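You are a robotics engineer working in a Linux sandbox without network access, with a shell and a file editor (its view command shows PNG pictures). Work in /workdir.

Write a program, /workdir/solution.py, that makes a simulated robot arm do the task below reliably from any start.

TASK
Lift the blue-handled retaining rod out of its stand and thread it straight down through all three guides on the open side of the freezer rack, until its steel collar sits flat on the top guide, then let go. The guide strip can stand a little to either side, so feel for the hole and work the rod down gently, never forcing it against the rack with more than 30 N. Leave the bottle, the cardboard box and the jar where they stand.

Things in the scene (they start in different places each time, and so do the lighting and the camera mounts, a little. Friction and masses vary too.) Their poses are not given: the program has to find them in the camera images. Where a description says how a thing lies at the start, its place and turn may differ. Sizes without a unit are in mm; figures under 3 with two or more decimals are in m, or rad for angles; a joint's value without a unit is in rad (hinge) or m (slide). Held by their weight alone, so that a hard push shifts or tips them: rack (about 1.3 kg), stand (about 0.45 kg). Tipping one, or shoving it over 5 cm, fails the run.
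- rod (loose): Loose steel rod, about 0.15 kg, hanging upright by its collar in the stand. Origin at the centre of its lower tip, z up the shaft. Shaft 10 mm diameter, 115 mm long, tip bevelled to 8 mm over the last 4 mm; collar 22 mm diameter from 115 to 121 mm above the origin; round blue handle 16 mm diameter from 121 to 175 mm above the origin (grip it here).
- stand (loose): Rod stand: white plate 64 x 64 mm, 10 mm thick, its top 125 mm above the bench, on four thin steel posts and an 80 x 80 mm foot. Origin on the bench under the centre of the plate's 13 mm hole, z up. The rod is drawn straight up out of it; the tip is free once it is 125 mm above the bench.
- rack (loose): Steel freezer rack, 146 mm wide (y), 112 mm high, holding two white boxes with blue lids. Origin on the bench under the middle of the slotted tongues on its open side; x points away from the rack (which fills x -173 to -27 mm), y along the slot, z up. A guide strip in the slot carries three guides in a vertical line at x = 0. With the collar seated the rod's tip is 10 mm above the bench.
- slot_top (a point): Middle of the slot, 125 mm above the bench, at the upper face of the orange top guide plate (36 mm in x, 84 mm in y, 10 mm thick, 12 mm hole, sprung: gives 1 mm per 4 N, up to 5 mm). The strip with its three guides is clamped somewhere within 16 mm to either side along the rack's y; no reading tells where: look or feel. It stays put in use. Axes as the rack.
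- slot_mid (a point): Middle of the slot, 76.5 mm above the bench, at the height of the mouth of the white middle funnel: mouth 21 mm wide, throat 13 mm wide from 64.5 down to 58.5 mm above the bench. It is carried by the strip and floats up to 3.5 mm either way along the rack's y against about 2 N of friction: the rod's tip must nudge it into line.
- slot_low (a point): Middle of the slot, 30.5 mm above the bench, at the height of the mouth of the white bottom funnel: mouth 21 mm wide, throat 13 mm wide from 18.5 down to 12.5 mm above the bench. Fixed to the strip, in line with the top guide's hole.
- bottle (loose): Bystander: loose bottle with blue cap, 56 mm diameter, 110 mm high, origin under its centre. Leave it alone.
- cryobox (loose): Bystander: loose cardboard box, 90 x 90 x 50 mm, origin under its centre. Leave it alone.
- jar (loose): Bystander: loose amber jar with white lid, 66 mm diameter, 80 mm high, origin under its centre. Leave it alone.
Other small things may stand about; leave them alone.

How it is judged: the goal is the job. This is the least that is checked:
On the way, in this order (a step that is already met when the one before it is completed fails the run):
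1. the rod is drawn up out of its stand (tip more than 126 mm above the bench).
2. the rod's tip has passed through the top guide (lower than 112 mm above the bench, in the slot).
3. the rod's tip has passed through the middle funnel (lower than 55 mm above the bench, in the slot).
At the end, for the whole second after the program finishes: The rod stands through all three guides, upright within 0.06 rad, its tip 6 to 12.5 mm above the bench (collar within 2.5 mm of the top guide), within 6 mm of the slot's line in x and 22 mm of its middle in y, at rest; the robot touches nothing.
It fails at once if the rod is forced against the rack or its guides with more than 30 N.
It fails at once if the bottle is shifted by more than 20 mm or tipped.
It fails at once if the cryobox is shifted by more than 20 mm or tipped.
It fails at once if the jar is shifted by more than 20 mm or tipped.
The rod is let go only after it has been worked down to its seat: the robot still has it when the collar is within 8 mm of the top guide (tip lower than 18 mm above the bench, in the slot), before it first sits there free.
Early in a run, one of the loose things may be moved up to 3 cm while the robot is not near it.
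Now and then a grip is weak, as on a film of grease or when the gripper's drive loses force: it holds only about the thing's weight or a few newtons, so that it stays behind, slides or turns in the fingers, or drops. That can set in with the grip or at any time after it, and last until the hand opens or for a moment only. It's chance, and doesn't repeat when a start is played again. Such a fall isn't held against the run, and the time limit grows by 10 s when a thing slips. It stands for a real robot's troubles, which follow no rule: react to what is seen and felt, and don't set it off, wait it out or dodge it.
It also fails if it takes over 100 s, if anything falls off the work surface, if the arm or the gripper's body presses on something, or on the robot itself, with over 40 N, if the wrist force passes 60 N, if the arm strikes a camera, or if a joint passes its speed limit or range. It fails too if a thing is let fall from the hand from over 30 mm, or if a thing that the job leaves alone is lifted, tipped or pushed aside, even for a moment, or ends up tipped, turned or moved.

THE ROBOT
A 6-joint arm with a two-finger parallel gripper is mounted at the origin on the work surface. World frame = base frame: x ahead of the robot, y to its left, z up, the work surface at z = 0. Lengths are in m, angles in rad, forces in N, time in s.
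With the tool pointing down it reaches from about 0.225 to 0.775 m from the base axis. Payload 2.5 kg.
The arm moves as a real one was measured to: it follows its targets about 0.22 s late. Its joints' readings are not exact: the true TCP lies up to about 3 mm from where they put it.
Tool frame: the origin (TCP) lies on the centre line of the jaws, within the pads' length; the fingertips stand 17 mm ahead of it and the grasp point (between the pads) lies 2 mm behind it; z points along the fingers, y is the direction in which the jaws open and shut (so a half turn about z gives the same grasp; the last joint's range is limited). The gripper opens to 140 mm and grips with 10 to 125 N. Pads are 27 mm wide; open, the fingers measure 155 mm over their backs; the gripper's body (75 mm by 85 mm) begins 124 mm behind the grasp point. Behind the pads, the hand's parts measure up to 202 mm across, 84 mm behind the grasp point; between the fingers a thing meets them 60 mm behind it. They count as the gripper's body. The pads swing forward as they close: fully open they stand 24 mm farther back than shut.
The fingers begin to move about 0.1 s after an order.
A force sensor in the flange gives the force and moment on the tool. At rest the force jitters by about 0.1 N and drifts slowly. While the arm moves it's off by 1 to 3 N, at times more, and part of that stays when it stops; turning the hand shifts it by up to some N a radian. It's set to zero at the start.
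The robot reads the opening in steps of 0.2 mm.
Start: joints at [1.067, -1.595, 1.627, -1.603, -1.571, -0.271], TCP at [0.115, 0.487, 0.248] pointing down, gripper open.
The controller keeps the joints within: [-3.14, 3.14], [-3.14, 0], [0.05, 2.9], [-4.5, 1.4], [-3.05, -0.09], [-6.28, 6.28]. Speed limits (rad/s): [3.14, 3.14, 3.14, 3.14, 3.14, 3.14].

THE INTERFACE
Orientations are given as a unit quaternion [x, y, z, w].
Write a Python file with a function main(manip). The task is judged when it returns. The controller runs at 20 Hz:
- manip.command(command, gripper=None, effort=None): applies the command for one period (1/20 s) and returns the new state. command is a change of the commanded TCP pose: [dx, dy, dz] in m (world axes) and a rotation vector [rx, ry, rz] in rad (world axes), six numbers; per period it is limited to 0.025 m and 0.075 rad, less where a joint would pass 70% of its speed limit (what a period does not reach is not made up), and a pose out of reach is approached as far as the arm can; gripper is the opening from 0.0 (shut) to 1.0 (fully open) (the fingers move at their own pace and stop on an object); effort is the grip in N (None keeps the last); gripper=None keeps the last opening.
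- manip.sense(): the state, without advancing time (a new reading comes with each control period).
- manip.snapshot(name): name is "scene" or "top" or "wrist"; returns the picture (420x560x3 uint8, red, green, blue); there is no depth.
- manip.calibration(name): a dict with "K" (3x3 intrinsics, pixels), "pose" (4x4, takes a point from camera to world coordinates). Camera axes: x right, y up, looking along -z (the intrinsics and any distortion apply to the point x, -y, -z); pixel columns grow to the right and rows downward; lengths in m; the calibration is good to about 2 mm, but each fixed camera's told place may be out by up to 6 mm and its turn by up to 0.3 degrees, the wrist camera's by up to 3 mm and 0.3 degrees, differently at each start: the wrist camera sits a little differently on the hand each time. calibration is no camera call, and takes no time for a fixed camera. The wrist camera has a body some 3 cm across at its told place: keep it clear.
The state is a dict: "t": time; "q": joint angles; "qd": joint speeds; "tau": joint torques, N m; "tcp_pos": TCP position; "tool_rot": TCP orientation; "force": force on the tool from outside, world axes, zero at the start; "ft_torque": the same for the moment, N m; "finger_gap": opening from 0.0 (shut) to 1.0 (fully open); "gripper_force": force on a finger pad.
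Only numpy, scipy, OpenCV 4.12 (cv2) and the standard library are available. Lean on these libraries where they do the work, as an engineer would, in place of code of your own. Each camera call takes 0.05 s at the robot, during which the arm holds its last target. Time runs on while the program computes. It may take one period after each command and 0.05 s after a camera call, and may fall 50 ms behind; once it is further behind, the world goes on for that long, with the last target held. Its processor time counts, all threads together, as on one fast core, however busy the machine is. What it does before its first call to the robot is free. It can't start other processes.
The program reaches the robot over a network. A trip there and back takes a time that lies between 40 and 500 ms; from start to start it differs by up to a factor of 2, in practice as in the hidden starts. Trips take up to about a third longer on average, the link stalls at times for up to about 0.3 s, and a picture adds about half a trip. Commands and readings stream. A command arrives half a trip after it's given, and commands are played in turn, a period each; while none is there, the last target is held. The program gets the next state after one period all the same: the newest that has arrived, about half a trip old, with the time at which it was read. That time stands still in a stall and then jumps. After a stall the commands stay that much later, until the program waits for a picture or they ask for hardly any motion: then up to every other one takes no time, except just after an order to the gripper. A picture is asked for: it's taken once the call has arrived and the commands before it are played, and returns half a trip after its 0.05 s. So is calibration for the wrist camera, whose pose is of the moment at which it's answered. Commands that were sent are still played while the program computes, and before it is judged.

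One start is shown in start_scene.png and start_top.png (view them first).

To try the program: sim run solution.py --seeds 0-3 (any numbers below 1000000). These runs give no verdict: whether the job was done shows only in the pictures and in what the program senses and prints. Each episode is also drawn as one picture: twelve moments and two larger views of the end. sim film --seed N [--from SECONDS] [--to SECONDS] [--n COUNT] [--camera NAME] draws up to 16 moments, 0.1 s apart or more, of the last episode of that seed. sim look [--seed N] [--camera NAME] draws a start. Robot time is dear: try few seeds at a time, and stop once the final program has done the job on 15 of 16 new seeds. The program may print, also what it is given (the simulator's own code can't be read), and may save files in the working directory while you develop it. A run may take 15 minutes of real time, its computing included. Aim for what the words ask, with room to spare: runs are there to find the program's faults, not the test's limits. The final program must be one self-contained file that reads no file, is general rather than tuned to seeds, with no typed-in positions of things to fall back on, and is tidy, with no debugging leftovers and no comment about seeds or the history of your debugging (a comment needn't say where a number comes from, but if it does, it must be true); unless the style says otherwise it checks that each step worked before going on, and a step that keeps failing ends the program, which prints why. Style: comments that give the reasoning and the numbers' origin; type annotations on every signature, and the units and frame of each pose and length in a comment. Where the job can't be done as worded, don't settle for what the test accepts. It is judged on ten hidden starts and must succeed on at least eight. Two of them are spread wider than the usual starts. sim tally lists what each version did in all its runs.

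```bash
cd /workdir; ls -la; sim --help; nproc; python3 -c "import cv2,scipy,numpy;print(cv2.__version__,scipy.__version__,numpy.__version__)"
```

View /workdir/start_scene.png

View /workdir/start_top.png

```text
total 584
drwxr-xr-x  3 agent agent   4096 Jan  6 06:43 .
drwxr-xr-x 23 root  root    4096 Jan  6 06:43 ..
drwxr-xr-x  2 agent agent   4096 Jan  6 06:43 pics
-rw-r--r--  1 agent agent 267891 Jan  1  1970 start_scene.png
-rw-r--r--  1 agent agent 312298 Jan  1  1970 start_top.png
usage: sim [-h] {run,look,film,tally} ...

positional arguments:
  {run,look,film,tally}

options:
  -h, --help            show this help message and exit
4
4.12.0 1.16.1 2.3.5
```

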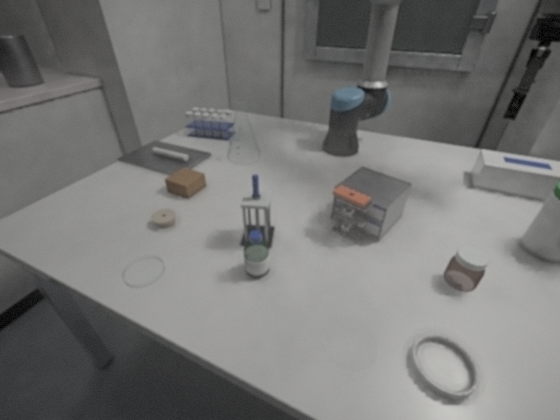

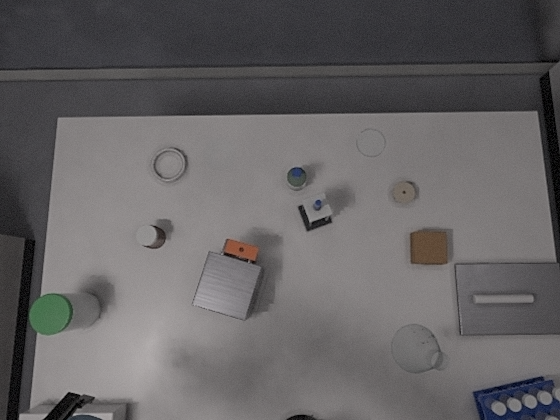

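```bash
cd /workdir; for c in run look film tally; do sim $c --help; done; for s in 1 2 3 4 5 6; do sim look --seed $s --camera top; done; sim look --seed 1 --camera wrist; sim look --seed 1; ls pics
```

```text
usage: sim run [-h] [--seeds SEEDS] [--film] program

positional arguments:
  program

options:
  -h, --help     show this help message and exit
  --seeds SEEDS
  --film
usage: sim look [-h] [--seed SEED] [--camera CAMERA]

options:
  -h, --help       show this help message and exit
  --seed SEED
  --camera CAMERA
usage: sim film [-h] [--seed SEED] [--from START] [--to STOP] [--n N]
                [--camera CAMERA]

options:
  -h, --help       show this help message and exit
  --seed SEED
  --from START
  --to STOP
  --n N
  --camera CAMERA
usage: sim tally [-h] [program]

positional arguments:
  program

options:
  -h, --help  show this help message and exit
picture: /workdir/pics/look_1.png
picture: /workdir/pics/look_2.png
picture: /workdir/pics/look_3.png
picture: /workdir/pics/look_4.png
picture: /workdir/pics/look_5.png
picture: /workdir/pics/look_6.png
picture: /workdir/pics/look_7.png
picture: /workdir/pics/look_8.png
look_1.png
look_2.png
look_3.png
look_4.png
look_5.png
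look_6.png
look_7.png
look_8.png
```

```bash
cd /workdir; python3 -c "
import cv2,numpy as np
im=[cv2.imread(f'pics/look_{i}.png') for i in range(1,9)]
print([i.shape for i in im])
im=[cv2.resize(i,(560,420)) for i in im]+[np.zeros((420,560,3),np.uint8)]
cv2.imwrite('m.png',np.vstack([np.hstack(im[i:i+3]) for i in (0,3,6)]))"
```

View /workdir/m.png

```text
[(420, 560, 3), (420, 560, 3), (420, 560, 3), (420, 560, 3), (420, 560, 3), (420, 560, 3), (420, 560, 3), (420, 560, 3)]
```

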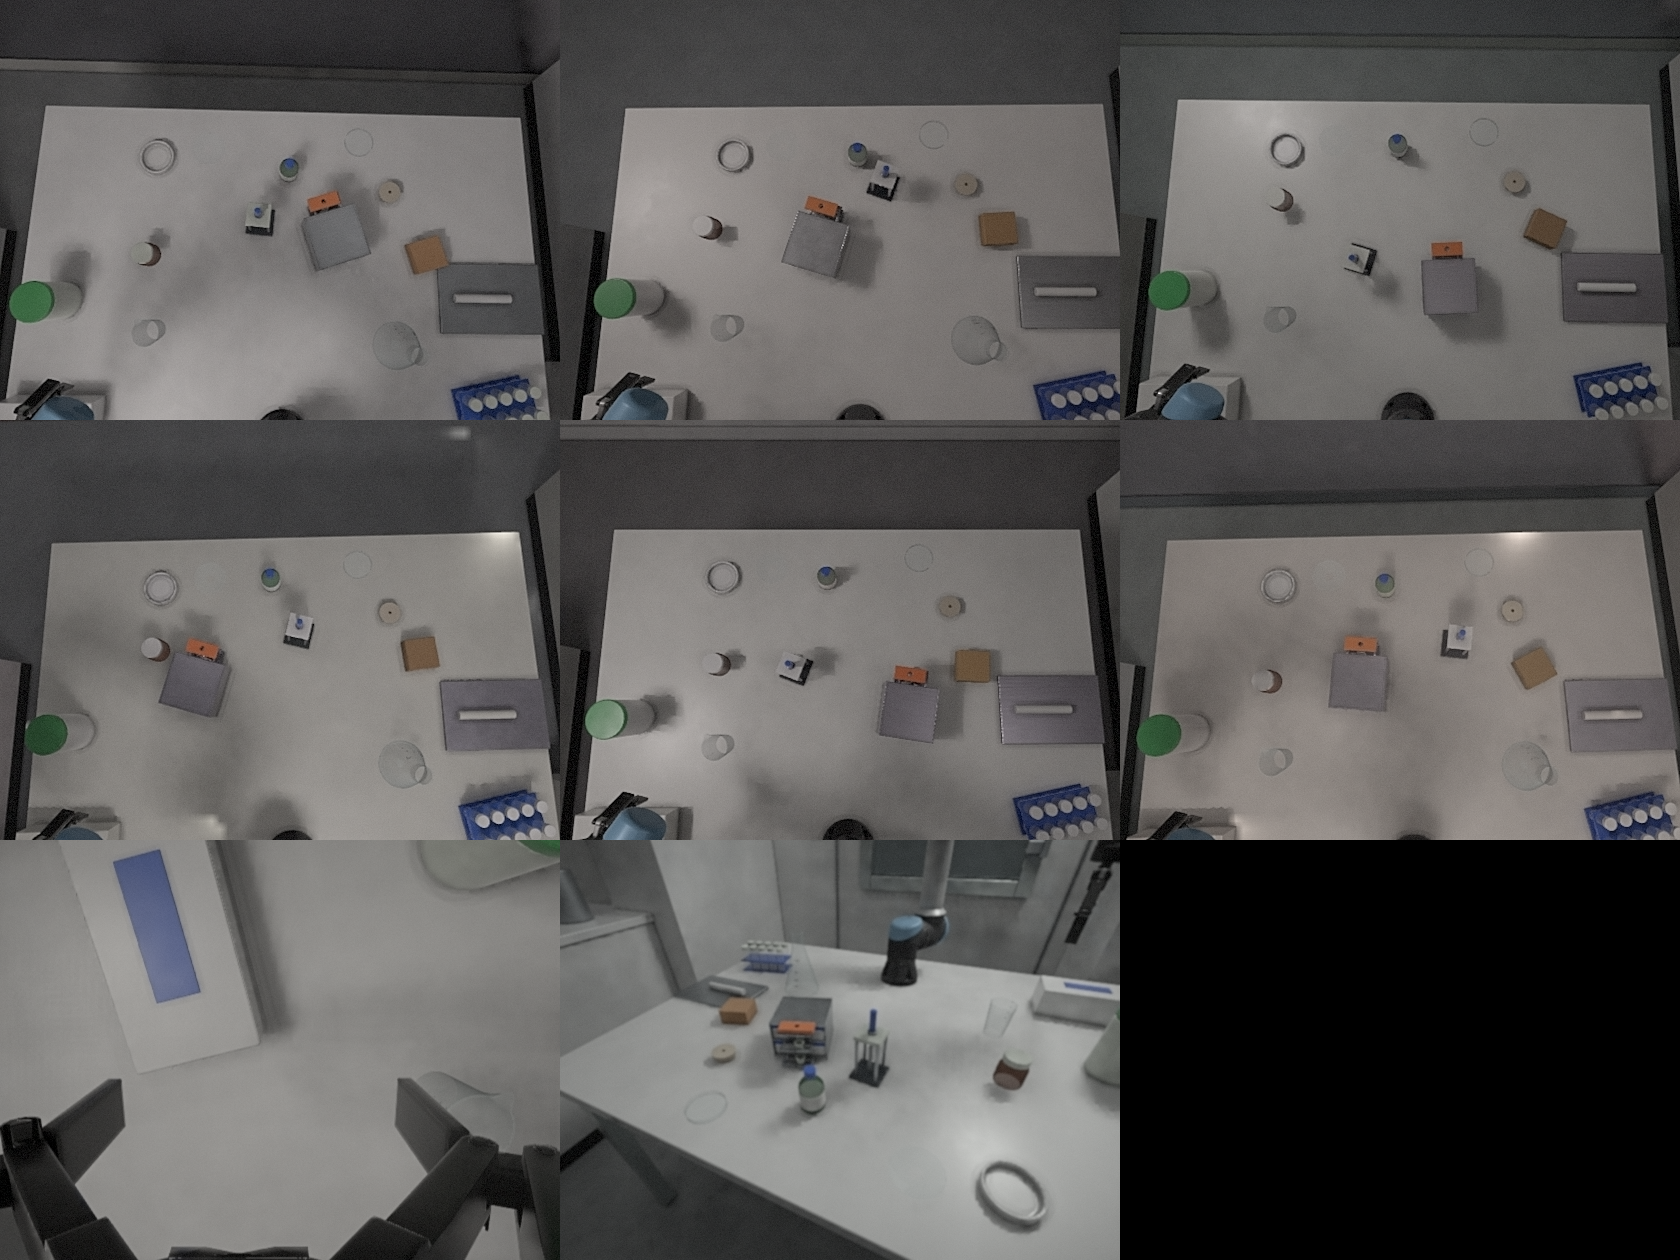

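```bash
cd /workdir; mkdir -p d; cat > probe.py <<'E'
import numpy as np, cv2, pickle, time
from scipy.spatial.transform import Rotation as R
def main(m):
    np.set_printoptions(precision=4,suppress=True)
    s=m.sense(); print(s)
    out={}
    for n in ('top','scene','wrist'):
        c=m.calibration(n); print(n,c); out[n]=(m.snapshot(n),c); print(m.sense()['t'])
    T=np.eye(4);T[:3,:3]=R.from_quat(s['tool_rot']).as_matrix();T[:3,3]=s['tcp_pos']
    print(T);print(np.linalg.inv(T)@out['wrist'][1]['pose'])
    pickle.dump(out,open('d/p_%d.pkl'%(time.time()*1000),'wb'))
    for i in range(30):
        s=m.command([0,0,0.005 if i<10 else 0,0,0,0]); print(round(s['t'],3),s['tcp_pos'],s['force'])
E
sim run probe.py --seeds 1-1; ls d
```

```text
seed 1: ran (3.47 s)
  peaks (forces smoothed over 0.04 s; joint_speed as a share of its limit): {'wrist_N': 0.55, 'joint_speed': 0.08}
  printed:
    {'t': 0.0, 'q': array([ 1.0667, -1.5945,  1.6272, -1.6035, -1.5708, -0.2713]), 'qd': array([-0.    ,  0.0001, -0.0009,  0.0001,  0.0005,  0.0007]), 'tau': array([  0.0079, -22.5582, -23.701 ,  -2.6439,   0.0062,   0.0074]), 'tcp_pos': array([0.1153, 0.4865, 0.2482]), 'tool_rot': array([0.7844, 0.6202, 0.    , 0.    ]), 'force': array([0., 0., 0.]), 'ft_torque': array([0.0065, 0.0044, 0.0025]), 'gripper_force': 0.0, 'finger_gap': 0.9997499999999999}
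    top {'K': array([[413.2592,   0.    , 290.869 ],
           [  0.    , 413.2592, 209.1744],
           [  0.    ,   0.    ,   1.    ]]), 'pose': array([[ 0.0141,  0.9816, -0.1907,  0.394 ],
           [-0.9995,  0.019 ,  0.0239,  0.0185],
           [ 0.027 ,  0.1902,  0.9814,  1.216 ],
           [ 0.    ,  0.    ,  0.    ,  1.    ]])}
    0.1333
    scene {'K': array([[285.872 ,   0.    , 275.1403],
           [  0.    , 285.872 , 205.0502],
           [  0.    ,   0.    ,   1.    ]]), 'pose': array([[-0.4099, -0.5557,  0.7233,  1.1225],
           [ 0.912 , -0.2352,  0.3361,  0.2241],
           [-0.0167,  0.7974,  0.6032,  0.4953],
           [ 0.    ,  0.    ,  0.    ,  1.    ]])}
    0.3
    wrist {'K': array([[408.5108,   0.    , 275.6276],
           [  0.    , 408.5108, 206.0036],
           [  0.    ,   0.    ,   1.    ]]), 'pose': array([[ 0.973 ,  0.2249,  0.0511,  0.1385],
           [-0.2306,  0.949 ,  0.215 ,  0.5573],
           [-0.0001, -0.221 ,  0.9753,  0.4552],
           [ 0.    ,  0.    ,  0.    ,  1.    ]])}
    0.5667
    [[ 0.2307  0.973   0.      0.1153]
     [ 0.973  -0.2307  0.      0.4865]
     [ 0.      0.     -1.      0.2482]
     [ 0.      0.      0.      1.    ]]
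    [[ 0.0001  0.9753  0.221   0.0743]
     [ 1.     -0.0001  0.0001  0.0062]
     [ 0.0001  0.221  -0.9753 -0.207 ]
     [ 0.      0.      0.      1.    ]]
    0.617 [0.1154 0.4865 0.2482] [ 0.0077 -0.0776  0.1156]
    0.675 [0.1153 0.4865 0.2482] [-0.2242  0.0342 -0.074 ]
    0.717 [0.1153 0.4865 0.2482] [-0.0995 -0.0395 -0.2783]
    0.767 [0.1153 0.4864 0.2487] [ 0.1112  0.4289 -0.7022]
    0.825 [0.1153 0.4864 0.2505] [-0.0442  0.4992 -0.9926]
    0.858 [0.1153 0.4864 0.2521] [-0.4067  0.2313 -0.8464]
    0.917 [0.1153 0.4865 0.2557] [-0.1703  0.686  -0.4533]
    0.975 [0.1154 0.4865 0.26  ] [ 0.4122  0.248  -0.6129]
    1.017 [0.1154 0.4866 0.2634] [ 0.2006 -0.27   -0.1125]
    1.067 [0.1154 0.4866 0.2678] [-0.1394 -0.0386 -0.6076]
    1.117 [0.1154 0.4866 0.2724] [ 0.1345  0.2342 -0.8115]
    1.158 [0.1154 0.4867 0.2763] [-0.3792 -0.049  -0.9346]
    1.217 [0.1154 0.4867 0.2819] [0.0694 0.2591 0.0118]
    1.275 [0.1155 0.4867 0.2872] [0.3594 0.6232 0.5412]
    1.317 [0.1155 0.4867 0.2903] [0.0631 0.2437 1.0751]
    1.367 [0.1155 0.4867 0.2929] [0.0527 0.2808 0.8834]
    1.417 [0.1154 0.4867 0.2947] [ 0.3693  0.1648 -0.0209]
    1.467 [0.1154 0.4866 0.2959] [ 0.2382  0.4438 -0.3068]
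    1.517 [0.1154 0.4866 0.2967] [-0.0323  0.0778  0.0098]
    1.567 [0.1154 0.4866 0.2972] [ 0.353   0.334  -0.3767]
    1.617 [0.1154 0.4866 0.2976] [ 0.4105  0.7309 -0.1206]
    1.667 [0.1154 0.4865 0.2978] [ 0.357   0.3642 -0.2283]
    1.717 [0.1154 0.4865 0.2979] [ 0.3552  0.2575 -0.1801]
    1.767 [0.1154 0.4866 0.298 ] [ 0.403   0.2857 -0.2919]
    1.817 [0.1154 0.4865 0.2981] [ 0.1399  0.2174 -0.4783]
    1.867 [0.1154 0.4865 0.2981] [-0.1036  0.4913 -0.2024]
    1.917 [0.1153 0.4865 0.2982] [-0.037   0.2495 -0.4657]
    1.967 [0.1153 0.4865 0.2982] [ 0.0528  0.328  -0.2317]
    2.025 [0.1153 0.4865 0.2982] [ 0.128   0.2075 -0.2253]
    2.067 [0.1153 0.4865 0.2982] [-0.1091  0.3489 -0.2691]
seed 1 drawn, picture: /workdir/pics/film_1_1.png
1 run
p_1799217835777.pkl
```

```bash
cd /workdir; python3 -c "
import cv2,numpy as np,pickle,glob
d=pickle.load(open(glob.glob('d/p_*')[0],'rb'))
t=d['top'][0];s=d['scene'][0]
a=cv2.resize(t[140:290,220:460],None,fx=5,fy=5,interpolation=cv2.INTER_CUBIC)
b=cv2.resize(s[140:290,140:380],None,fx=5,fy=5,interpolation=cv2.INTER_CUBIC)
cv2.imwrite('m.png',np.vstack([a,b])[:,:,::-1])
for i in range(1,7):
  im=cv2.imread(f'pics/look_{i}.png');h=cv2.cvtColor(cv2.GaussianBlur(im,(0,0),0.8),cv2.COLOR_BGR2HSV)
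  for nm,m in (('or',cv2.inRange(h,(0,90,50),(25,255,255))),('bl',cv2.inRange(h,(100,80,30),(130,255,255)))):
    n,l,st,c=cv2.connectedComponentsWithStats(m)
    print(i,nm,[(c[k].round().tolist(),int(st[k,4]),np.median(h[l==k],0).tolist()) for k in range(1,n) if st[k,4]>8 and c[k,1]<350])
"
```

View /workdir/m.png

```text
1 or [([324.0, 201.0], 436, [9.0, 134.0, 136.0]), ([426.0, 255.0], 932, [13.0, 108.0, 112.0])]
1 bl [([289.0, 163.0], 75, [111.0, 117.0, 104.0]), ([257.0, 210.0], 22, [112.0, 97.0, 94.0])]
2 or [([262.0, 207.0], 436, [10.0, 136.5, 125.0]), ([438.0, 229.0], 1040, [15.0, 111.0, 93.0])]
2 bl [([297.0, 147.0], 59, [113.0, 119.0, 84.0]), ([326.0, 169.0], 16, [115.0, 102.0, 77.5])]
3 or [([425.0, 229.0], 881, [14.0, 102.0, 84.0]), ([327.0, 249.0], 424, [10.0, 137.0, 115.0])]
3 bl [([276.0, 138.0], 53, [112.0, 113.0, 84.0]), ([232.0, 257.0], 10, [114.0, 97.0, 71.0])]
4 or [([202.0, 228.0], 443, [9.0, 136.0, 139.0]), ([420.0, 233.0], 833, [14.0, 101.0, 110.0])]
4 bl [([269.0, 153.0], 65, [111.0, 117.0, 102.0]), ([299.0, 201.0], 13, [114.0, 96.0, 99.0])]
5 or [([412.0, 246.0], 884, [15.0, 108.0, 103.0]), ([350.0, 254.0], 454, [8.0, 138.0, 121.0])]
5 bl [([265.0, 150.0], 56, [113.0, 115.0, 90.5]), ([228.0, 243.0], 13, [115.0, 97.0, 88.0])]
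6 or [([240.0, 224.0], 439, [10.0, 127.0, 139.0]), ([415.0, 248.0], 732, [15.0, 94.0, 114.0])]
6 bl [([264.0, 158.0], 34, [114.0, 95.5, 102.0])]
```

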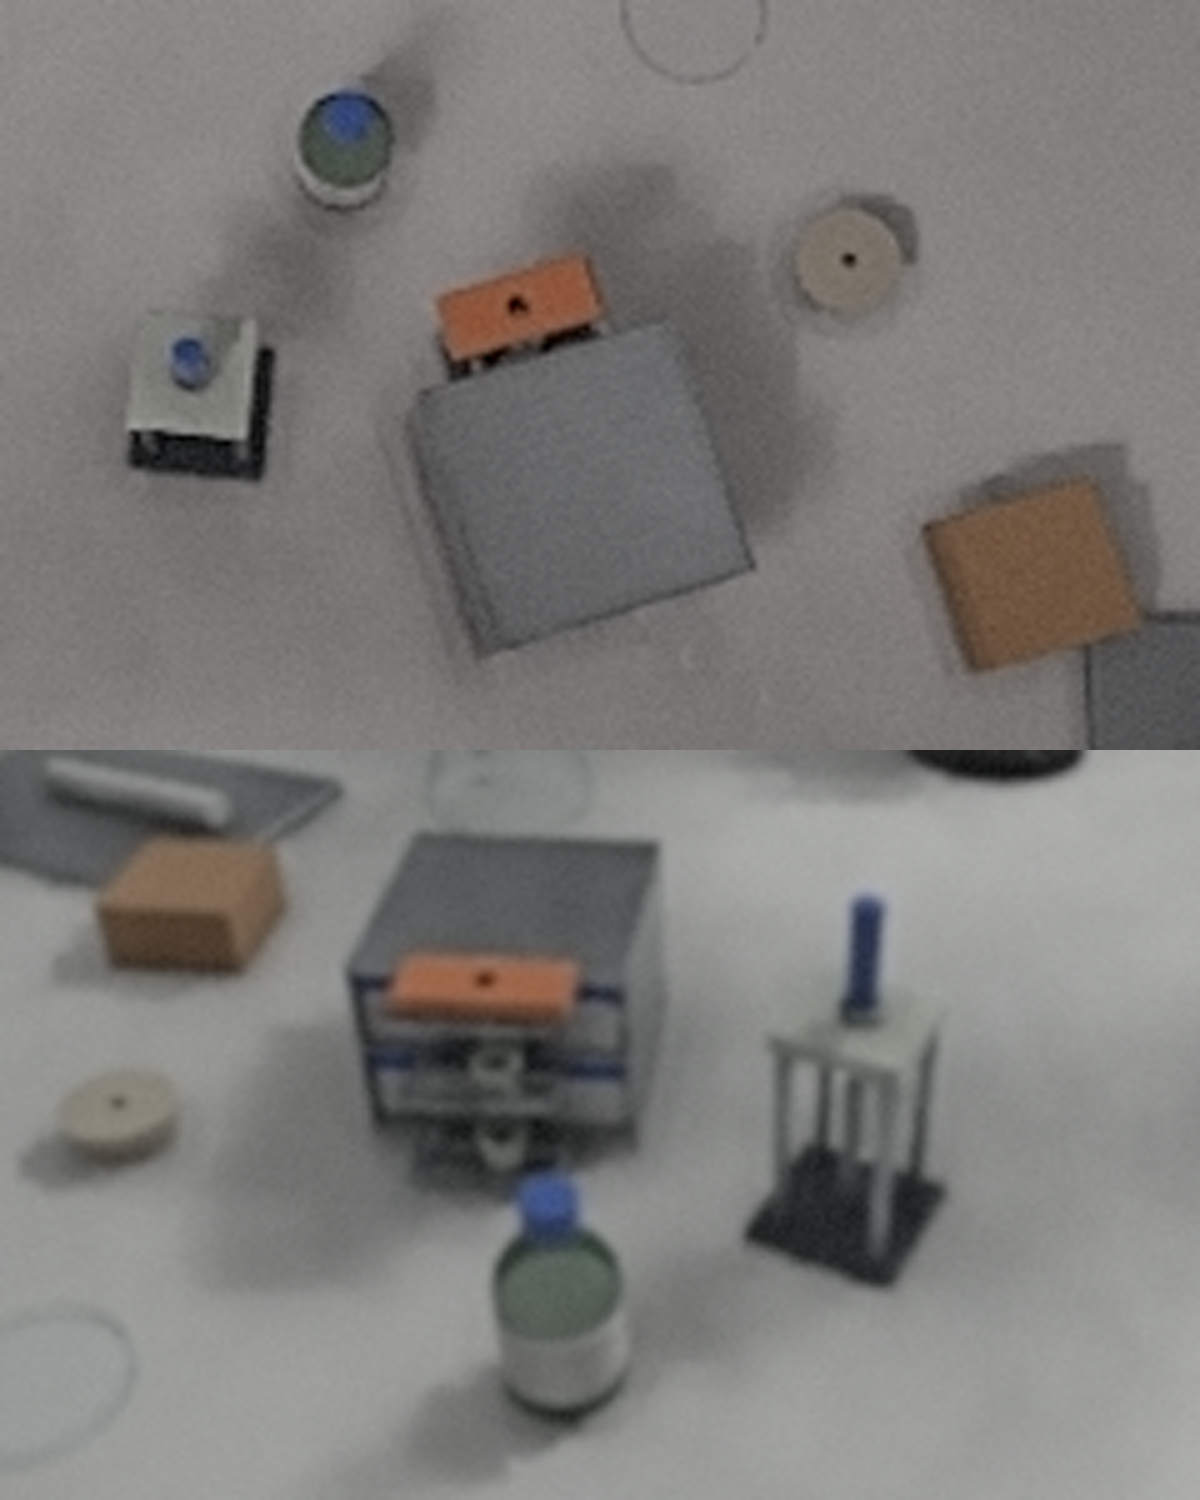

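```bash
cd /workdir; cat > probe.py <<'E'
import numpy as np, cv2, pickle, time
from scipy.spatial.transform import Rotation as R
np.set_printoptions(precision=4,suppress=True,linewidth=200)
def down(yaw): return R.from_euler('z',yaw)*R.from_euler('x',np.pi)
def back(c,uv,z):
    K,T=c['K'],c['pose']; d=T[:3,:3]@np.array([(uv[0]-K[0,2])/K[0,0],-(uv[1]-K[1,2])/K[1,1],-1]); return T[:3,3]+d*(z-T[2,3])/d[2]
def proj(c,p):
    K,T=c['K'],c['pose']; q=T[:3,:3].T@(p-T[:3,3]); return np.array([K[0,2]+K[0,0]*q[0]/-q[2],K[1,2]-K[1,1]*q[1]/-q[2]])
def blue(im):
    f=cv2.GaussianBlur(im.astype(np.float32),(0,0),0.8); return (f[...,2]-(f[...,0]+f[...,1])/2)/(f[...,2]+20)
class A:
    def __init__(s,m):
        s.m=m; s.s=m.sense(); s.p=s.s['tcp_pos'].copy(); s.r=R.from_quat(s.s['tool_rot']); s.log=[]; s.shots=[]
    def step(s,p,r,g=None,e=None):
        s.s=s.m.command(np.r_[p-s.p,(r*s.r.inv()).as_rotvec()],g,e); s.p=p.copy(); s.r=r; s.log.append((s.p,s.s))
    def move(s,p,r=None,v=0.3,g=None):
        r=s.r if r is None else r; p=np.array(p,float); p0,r0=s.p,s.r; w=(r*r0.inv()).as_rotvec()
        d=np.linalg.norm(p-p0)
        n=int(max(d/v*1.57,np.linalg.norm(w)/1.2*1.57,np.sqrt(d*5/1.0),0.1)*20)+1
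        for i in range(1,n+1):
            u=.5-.5*np.cos(np.pi*i/n); s.step(p0+u*(p-p0),R.from_rotvec(u*w)*r0,g)
    def wait(s,n,g=None,e=None):
        for i in range(n): s.step(s.p,s.r,g,e)
    def shot(s,tag):
        s.wait(16); im=s.m.snapshot('wrist'); c=s.m.calibration('wrist'); s.wait(1); s.shots.append((tag,im,c,s.s))
        T=np.eye(4);T[:3,:3]=R.from_quat(s.s['tool_rot']).as_matrix();T[:3,3]=s.s['tcp_pos']
        print(tag,round(s.s['t'],2),s.p,(s.s['tcp_pos']-s.p)*1e3,s.s['force'],(np.linalg.inv(T)@c['pose'])[:3,3]*1e3,s.s['finger_gap'])
        return im,c
def main(m):
    a=A(m); F={n:(m.snapshot(n),m.calibration(n)) for n in('top','scene')}
    im,c=F['top']; h=cv2.cvtColor(cv2.GaussianBlur(im,(0,0),0.8),cv2.COLOR_RGB2HSV)
    best=None
    for k in cv2.findContours(cv2.inRange(h,(0,90,50),(25,255,255)),cv2.RETR_EXTERNAL,cv2.CHAIN_APPROX_NONE)[0]:
        if len(k)<20: continue
        P=np.array([back(c,u,.125)[:2] for u in k[:,0]],np.float32); ce,(w,l),an=cv2.minAreaRect(P)
        if w>l: w,l,an=l,w,an+90
        e=abs(w-.036)+abs(l-.084)
        if best is None or e<best[0]: best=(e,np.array(ce),np.radians((an+90)%180-90))
    _,H,yaw=best; print(best)
    n,l,st,ce=cv2.connectedComponentsWithStats((blue(im)>.15).astype(np.uint8)); bs=cv2.dilate(blue(F['scene'][0]),np.ones((5,7))); C=[]
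    for k in range(1,n):
        if 6<st[k,4]<150:
            p=back(c,ce[k],.175)
            try: C.append((min(bs[tuple(proj(F['scene'][1],np.r_[p[:2],z]).round().astype(int)[::-1])] for z in(.14,.16,.18)),int(st[k,4]),p))
            except IndexError: pass
    print(C); S=max(C,key=lambda x:x[0])[2][:2]
    ex=np.array([np.cos(yaw),np.sin(yaw)])
    a.move(np.r_[a.p[:2],.33]); a.move(np.r_[H,.26],down(yaw))
    a.shot('H26'); a.move(np.r_[H,.17]); a.shot('H17'); a.move(np.r_[H,.17],down(yaw+np.pi/2)); a.shot('H17b'); a.move(np.r_[H,.17],down(yaw+np.pi*.99)); a.shot('H17c')
    a.move(np.r_[H,.24],down(yaw)); a.move(np.r_[S,.24]); im,c=a.shot('S24')
    n,l,st,ce=cv2.connectedComponentsWithStats((blue(im)>.2).astype(np.uint8))
    P=[back(c,ce[k],.16)[:2] for k in range(1,n) if st[k,4]>200]; S2=min(P,key=lambda p:np.linalg.norm(p-S)); print(S,S2); S=S2
    a.move(np.r_[S,.22],g=.35); a.shot('S22'); a.move(np.r_[S,.156],v=.1); a.shot('S156')
    a.wait(20,0.,40); a.shot('grip'); a.move(np.r_[S,.30],v=.1); a.shot('lift')
    a.move(np.r_[H-.03*ex,.30]); a.shot('near');a.move(np.r_[H,.285]); a.shot('over')
    a.move(np.r_[S,.30]); a.shot('back')
    pickle.dump((F,a.shots,a.log,H,S,yaw),open('d/q_%d.pkl'%(time.time()*1000),'wb'))
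E
sim run probe.py --seeds 1-2; ls d
cat > mont.py <<'E'
import cv2,numpy as np
def mont(ims,cols,out='m.png'):
    ims=list(ims)
    while len(ims)%cols: ims.append(np.zeros_like(ims[0]))
    cv2.imwrite(out,np.vstack([np.hstack(ims[i:i+cols]) for i in range(0,len(ims),cols)])[:,:,::-1])
E
python3 -c "
from mont import *
import pickle,glob
d=pickle.load(open(sorted(glob.glob('d/q_*'))[0],'rb'))
mont([s[1] for s in d[1]],3)"
```

View /workdir/m.png

```text
seed 1: ran (37.06 s)
  peaks (forces smoothed over 0.04 s; joint_speed as a share of its limit): {'wrist_N': 3.49, 'joint_speed': 0.37}
  printed:
    (0.005985261052846906, array([ 0.629 , -0.0967]), np.float64(0.3249242951172976))
    [(np.float32(0.09301987), 93, array([ 0.72  , -0.0006,  0.175 ])), (np.float32(0.23980592), 37, array([0.5903, 0.0787, 0.175 ]))]
    H26 6.21 [ 0.629  -0.0967  0.26  ] [ 0.0012 -0.0013 -0.0031] [-6.3971 -0.4539  0.4545] [  74.2515    6.1574 -207.0005] 0.9997499999999999
    H17 8.04 [ 0.629  -0.0967  0.17  ] [ 0.0001 -0.0009 -0.0033] [-6.1431 -0.9243  0.7262] [  74.251     6.1579 -207.0055] 0.9997499999999999
    H17b 11.27 [ 0.629  -0.0967  0.17  ] [ 0.0038 -0.0023 -0.0021] [2.6745 3.2571 0.2087] [  74.2535    6.159  -207.0001] 0.9997499999999999
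    H17c 14.45 [ 0.629  -0.0967  0.17  ] [ 0.0007  0.0031 -0.0004] [-1.3763 11.3956  0.0491] [  74.2488    6.1588 -206.9986] 0.9997499999999999
    S24 20.63 [0.5903 0.0787 0.24  ] [ 0.0034 -0.0062 -0.0001] [-5.8177 -1.0309 -0.2674] [  74.251     6.1612 -206.9975] 0.9997499999999999
    [0.5903 0.0787] [0.5881 0.0756]
    S22 22.12 [0.5881 0.0756 0.22  ] [-0.0022  0.0067 -0.0018] [-5.9302 -0.3256  0.5718] [  74.2519    6.1633 -207.0021] 0.34985714285714287
    S156 24.29 [0.5881 0.0756 0.156 ] [-0.0016  0.0027 -0.006 ] [-5.7838 -0.5724  0.2225] [  74.251     6.1627 -207.0057] 0.34985714285714287
    grip 26.43 [0.5881 0.0756 0.156 ] [ 0.0684 -0.0489  0.0822] [-5.3825 -0.9098  0.8509] [  74.2505    6.1616 -207.0007] 0.10296428571428572
    lift 29.87 [0.5881 0.0756 0.3   ] [-0.0507  0.0076 -0.1443] [-5.7793 -0.2855 -1.6301] [  74.2517    6.1625 -206.9929] 0.10296428571428572
    near 32.01 [ 0.6006 -0.1062  0.3   ] [-0.0492  0.0195 -0.1554] [-6.3047 -0.6313 -1.2438] [  74.2531    6.1538 -207.0026] 0.10296428571428572
    over 33.58 [ 0.629  -0.0967  0.285 ] [-0.0505  0.0184 -0.1603] [-6.4927 -0.7952 -1.0166] [  74.2489    6.1588 -207.0005] 0.10296428571428572
    back 35.67 [0.5881 0.0756 0.3   ] [-0.053   0.0079 -0.1524] [-6.2439 -0.7589 -0.9268] [  74.2488    6.1667 -207.0037] 0.10296428571428572
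seed 2: ran (38.02 s)
  peaks (forces smoothed over 0.04 s; joint_speed as a share of its limit): {'wrist_N': 2.34, 'joint_speed': 0.37}
  printed:
    (0.007541512250900266, array([0.6049, 0.1035]), np.float64(-0.29394387531446037))
    [(np.float32(-0.0054146536), 75, array([0.7559, 0.0072, 0.175 ])), (np.float32(0.3323845), 40, array([ 0.6935, -0.0676,  0.175 ]))]
    H26 5.66 [0.6049 0.1035 0.26  ] [0.0034 0.0034 0.0043] [-3.0547 -0.9166  0.202 ] [  74.2514    6.16   -206.9921] 0.9997499999999999
    H17 7.58 [0.6049 0.1035 0.17  ] [ 0.0023  0.0002 -0.0047] [-3.226  -1.0084  0.4189] [  74.2471    6.1552 -207.006 ] 0.9997499999999999
    H17b 10.92 [0.6049 0.1035 0.17  ] [ 0.0021 -0.0037  0.0025] [ 0.0696 -0.7741 -0.036 ] [  74.2533    6.1555 -206.9955] 0.9997499999999999
    H17c 14.22 [0.6049 0.1035 0.17  ] [-0.0028 -0.0035 -0.0033] [-0.7666  2.4755  0.3496] [  74.249     6.1604 -207.0007] 0.9997499999999999
    S24 20.59 [ 0.6935 -0.0676  0.24  ] [-0.0031 -0.0007  0.0012] [-3.5554 -1.1644 -0.4112] [  74.2476    6.1476 -206.9947] 0.9997499999999999
    [ 0.6935 -0.0676] [ 0.6852 -0.0648]
    S22 22.17 [ 0.6852 -0.0648  0.22  ] [0.0019 0.0052 0.0024] [-2.8681 -1.5059  0.1372] [  74.252     6.1626 -206.9959] 0.34985714285714287
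    S156 24.47 [ 0.6852 -0.0648  0.156 ] [ 0.0013 -0.0031 -0.0007] [-3.2554 -1.3654  0.7457] [  74.2492    6.1545 -206.9983] 0.34985714285714287
    grip 26.77 [ 0.6852 -0.0648  0.156 ] [0.0799 0.0149 0.1379] [-2.9612 -1.3442  2.0859] [  74.2482    6.1551 -206.9986] 0.10296428571428572
    lift 30.28 [ 0.6852 -0.0648  0.3   ] [-0.0516  0.0211 -0.2207] [-3.6224 -1.2572 -1.8322] [  74.2483    6.1626 -207.0056] 0.10296428571428572
    near 32.67 [0.5762 0.1122 0.3   ] [-0.0604  0.0003 -0.1769] [-3.0913 -1.4079 -1.9446] [  74.2535    6.1612 -206.9982] 0.10296428571428572
    over 34.34 [0.6049 0.1035 0.285 ] [-0.0677  0.0038 -0.192 ] [-3.5042 -1.2534 -1.3923] [  74.2462    6.1539 -207.004 ] 0.10296428571428572
    back 36.58 [ 0.6852 -0.0648  0.3   ] [-0.0559  0.0224 -0.2184] [-3.5343 -0.619  -1.8852] [  74.249     6.1589 -207.0025] 0.10296428571428572
seed 1 drawn, picture: /workdir/pics/film_3_1.png
seed 2 drawn, picture: /workdir/pics/film_3_2.png
2 run
p_1799217835777.pkl
q_1799218032044.pkl
q_1799218033398.pkl
```

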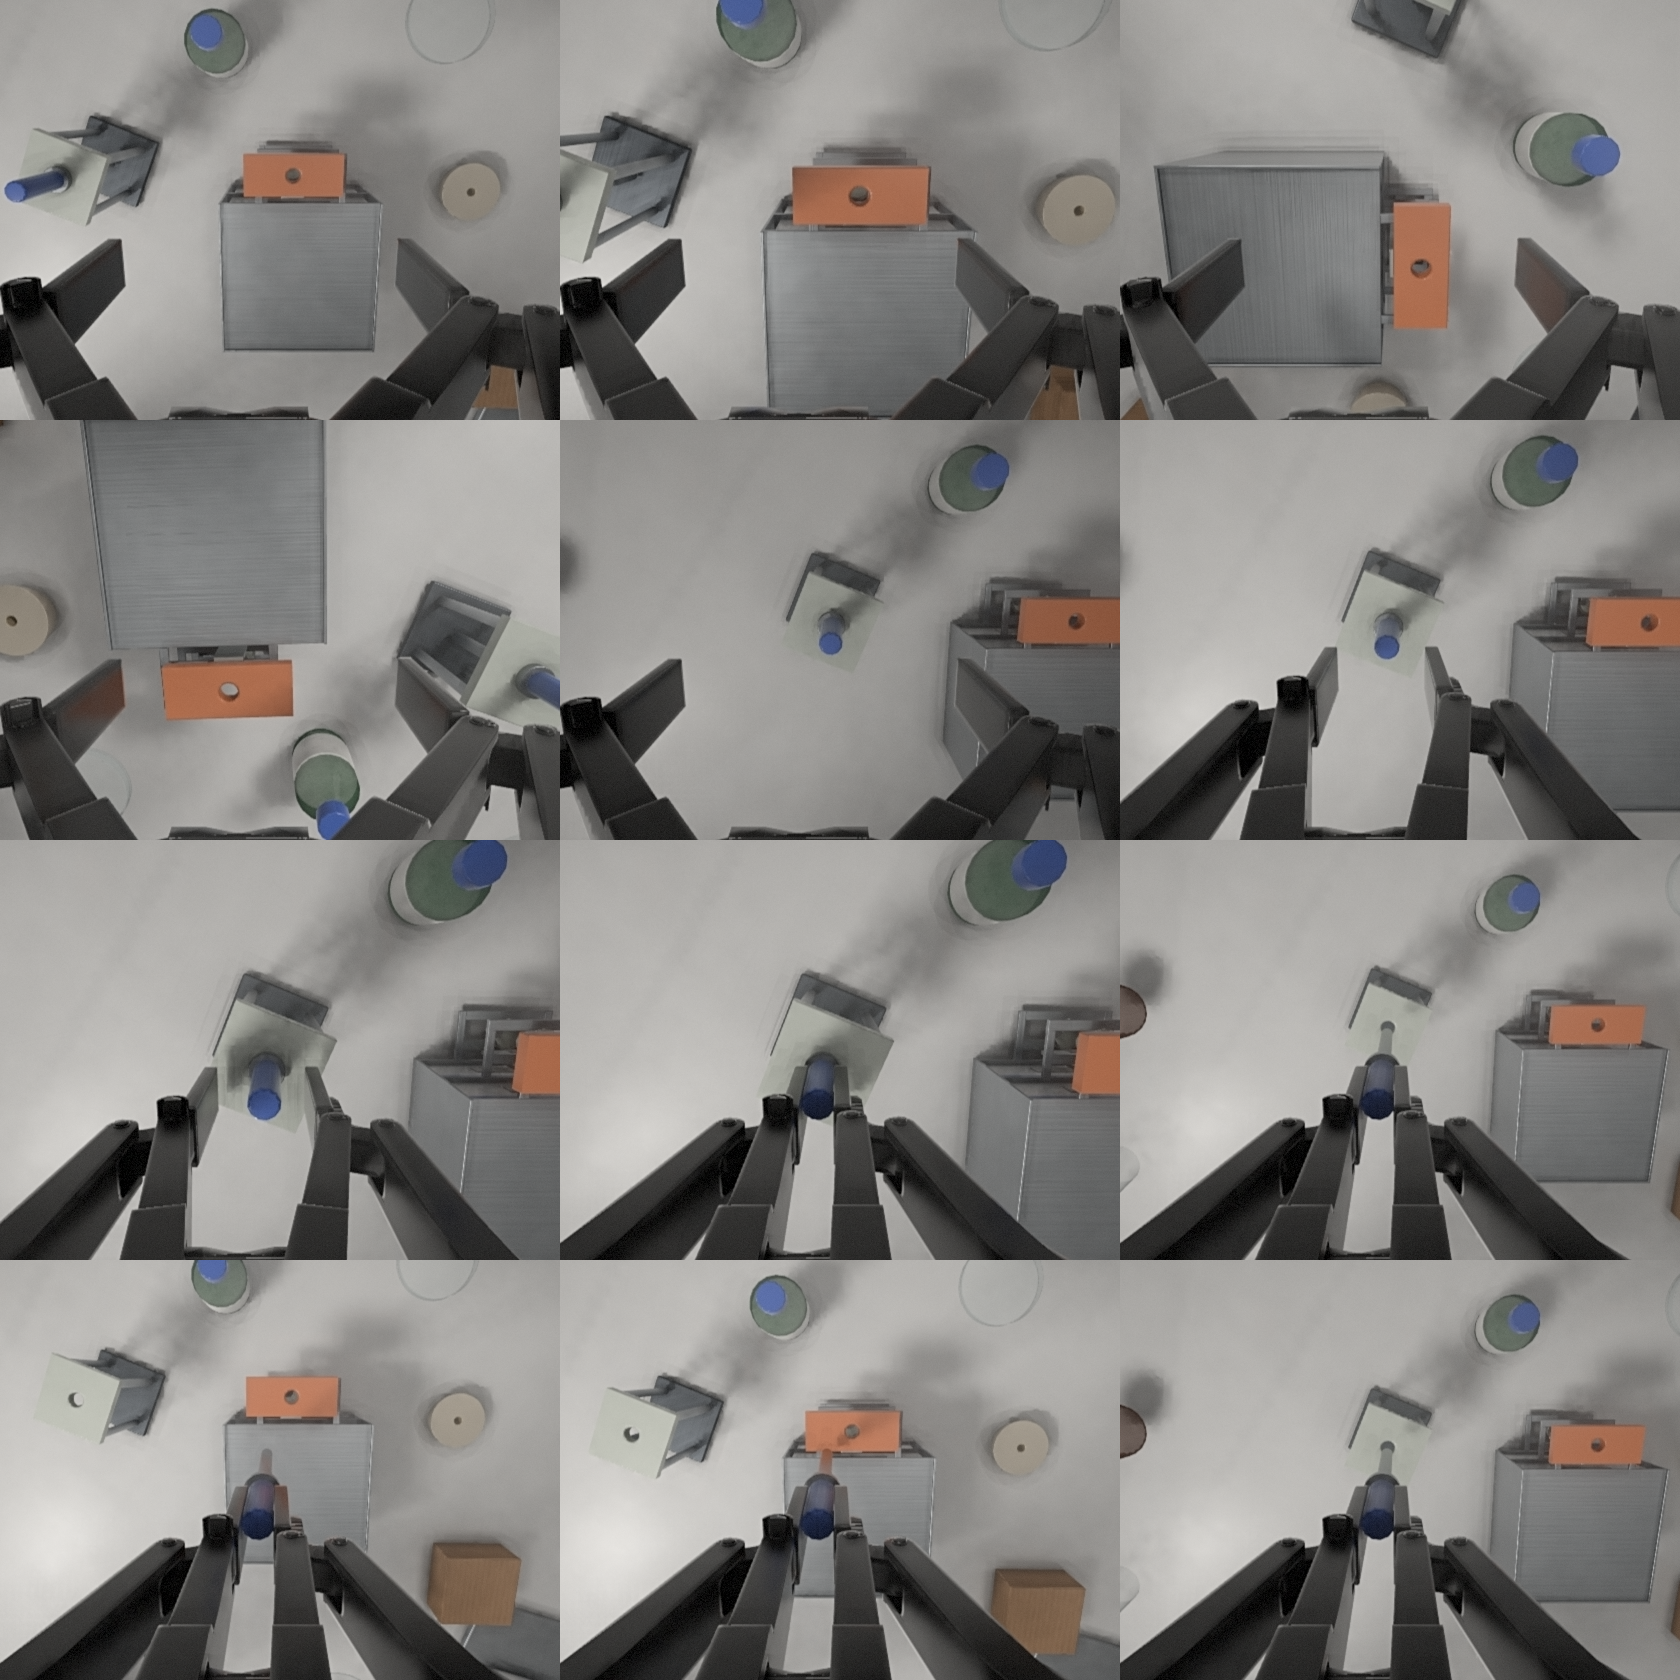

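```bash
cd /workdir; python3 -c "
from mont import *
import pickle,glob
ims=[]
for f in sorted(glob.glob('d/q_*')):
  d=pickle.load(open(f,'rb'));S={s[0]:s[1] for s in d[1]}
  for t,(x,y) in (('H17',(290,195)),('S22',(270,215)),('S156',(265,240)),('lift',(265,230)),('over',(275,220))):
    ims.append(cv2.resize(S[t][y-60:y+60,x-45:x+45],None,fx=4.4,fy=4.4,interpolation=cv2.INTER_CUBIC))
mont(ims,5)"
```

View /workdir/m.png

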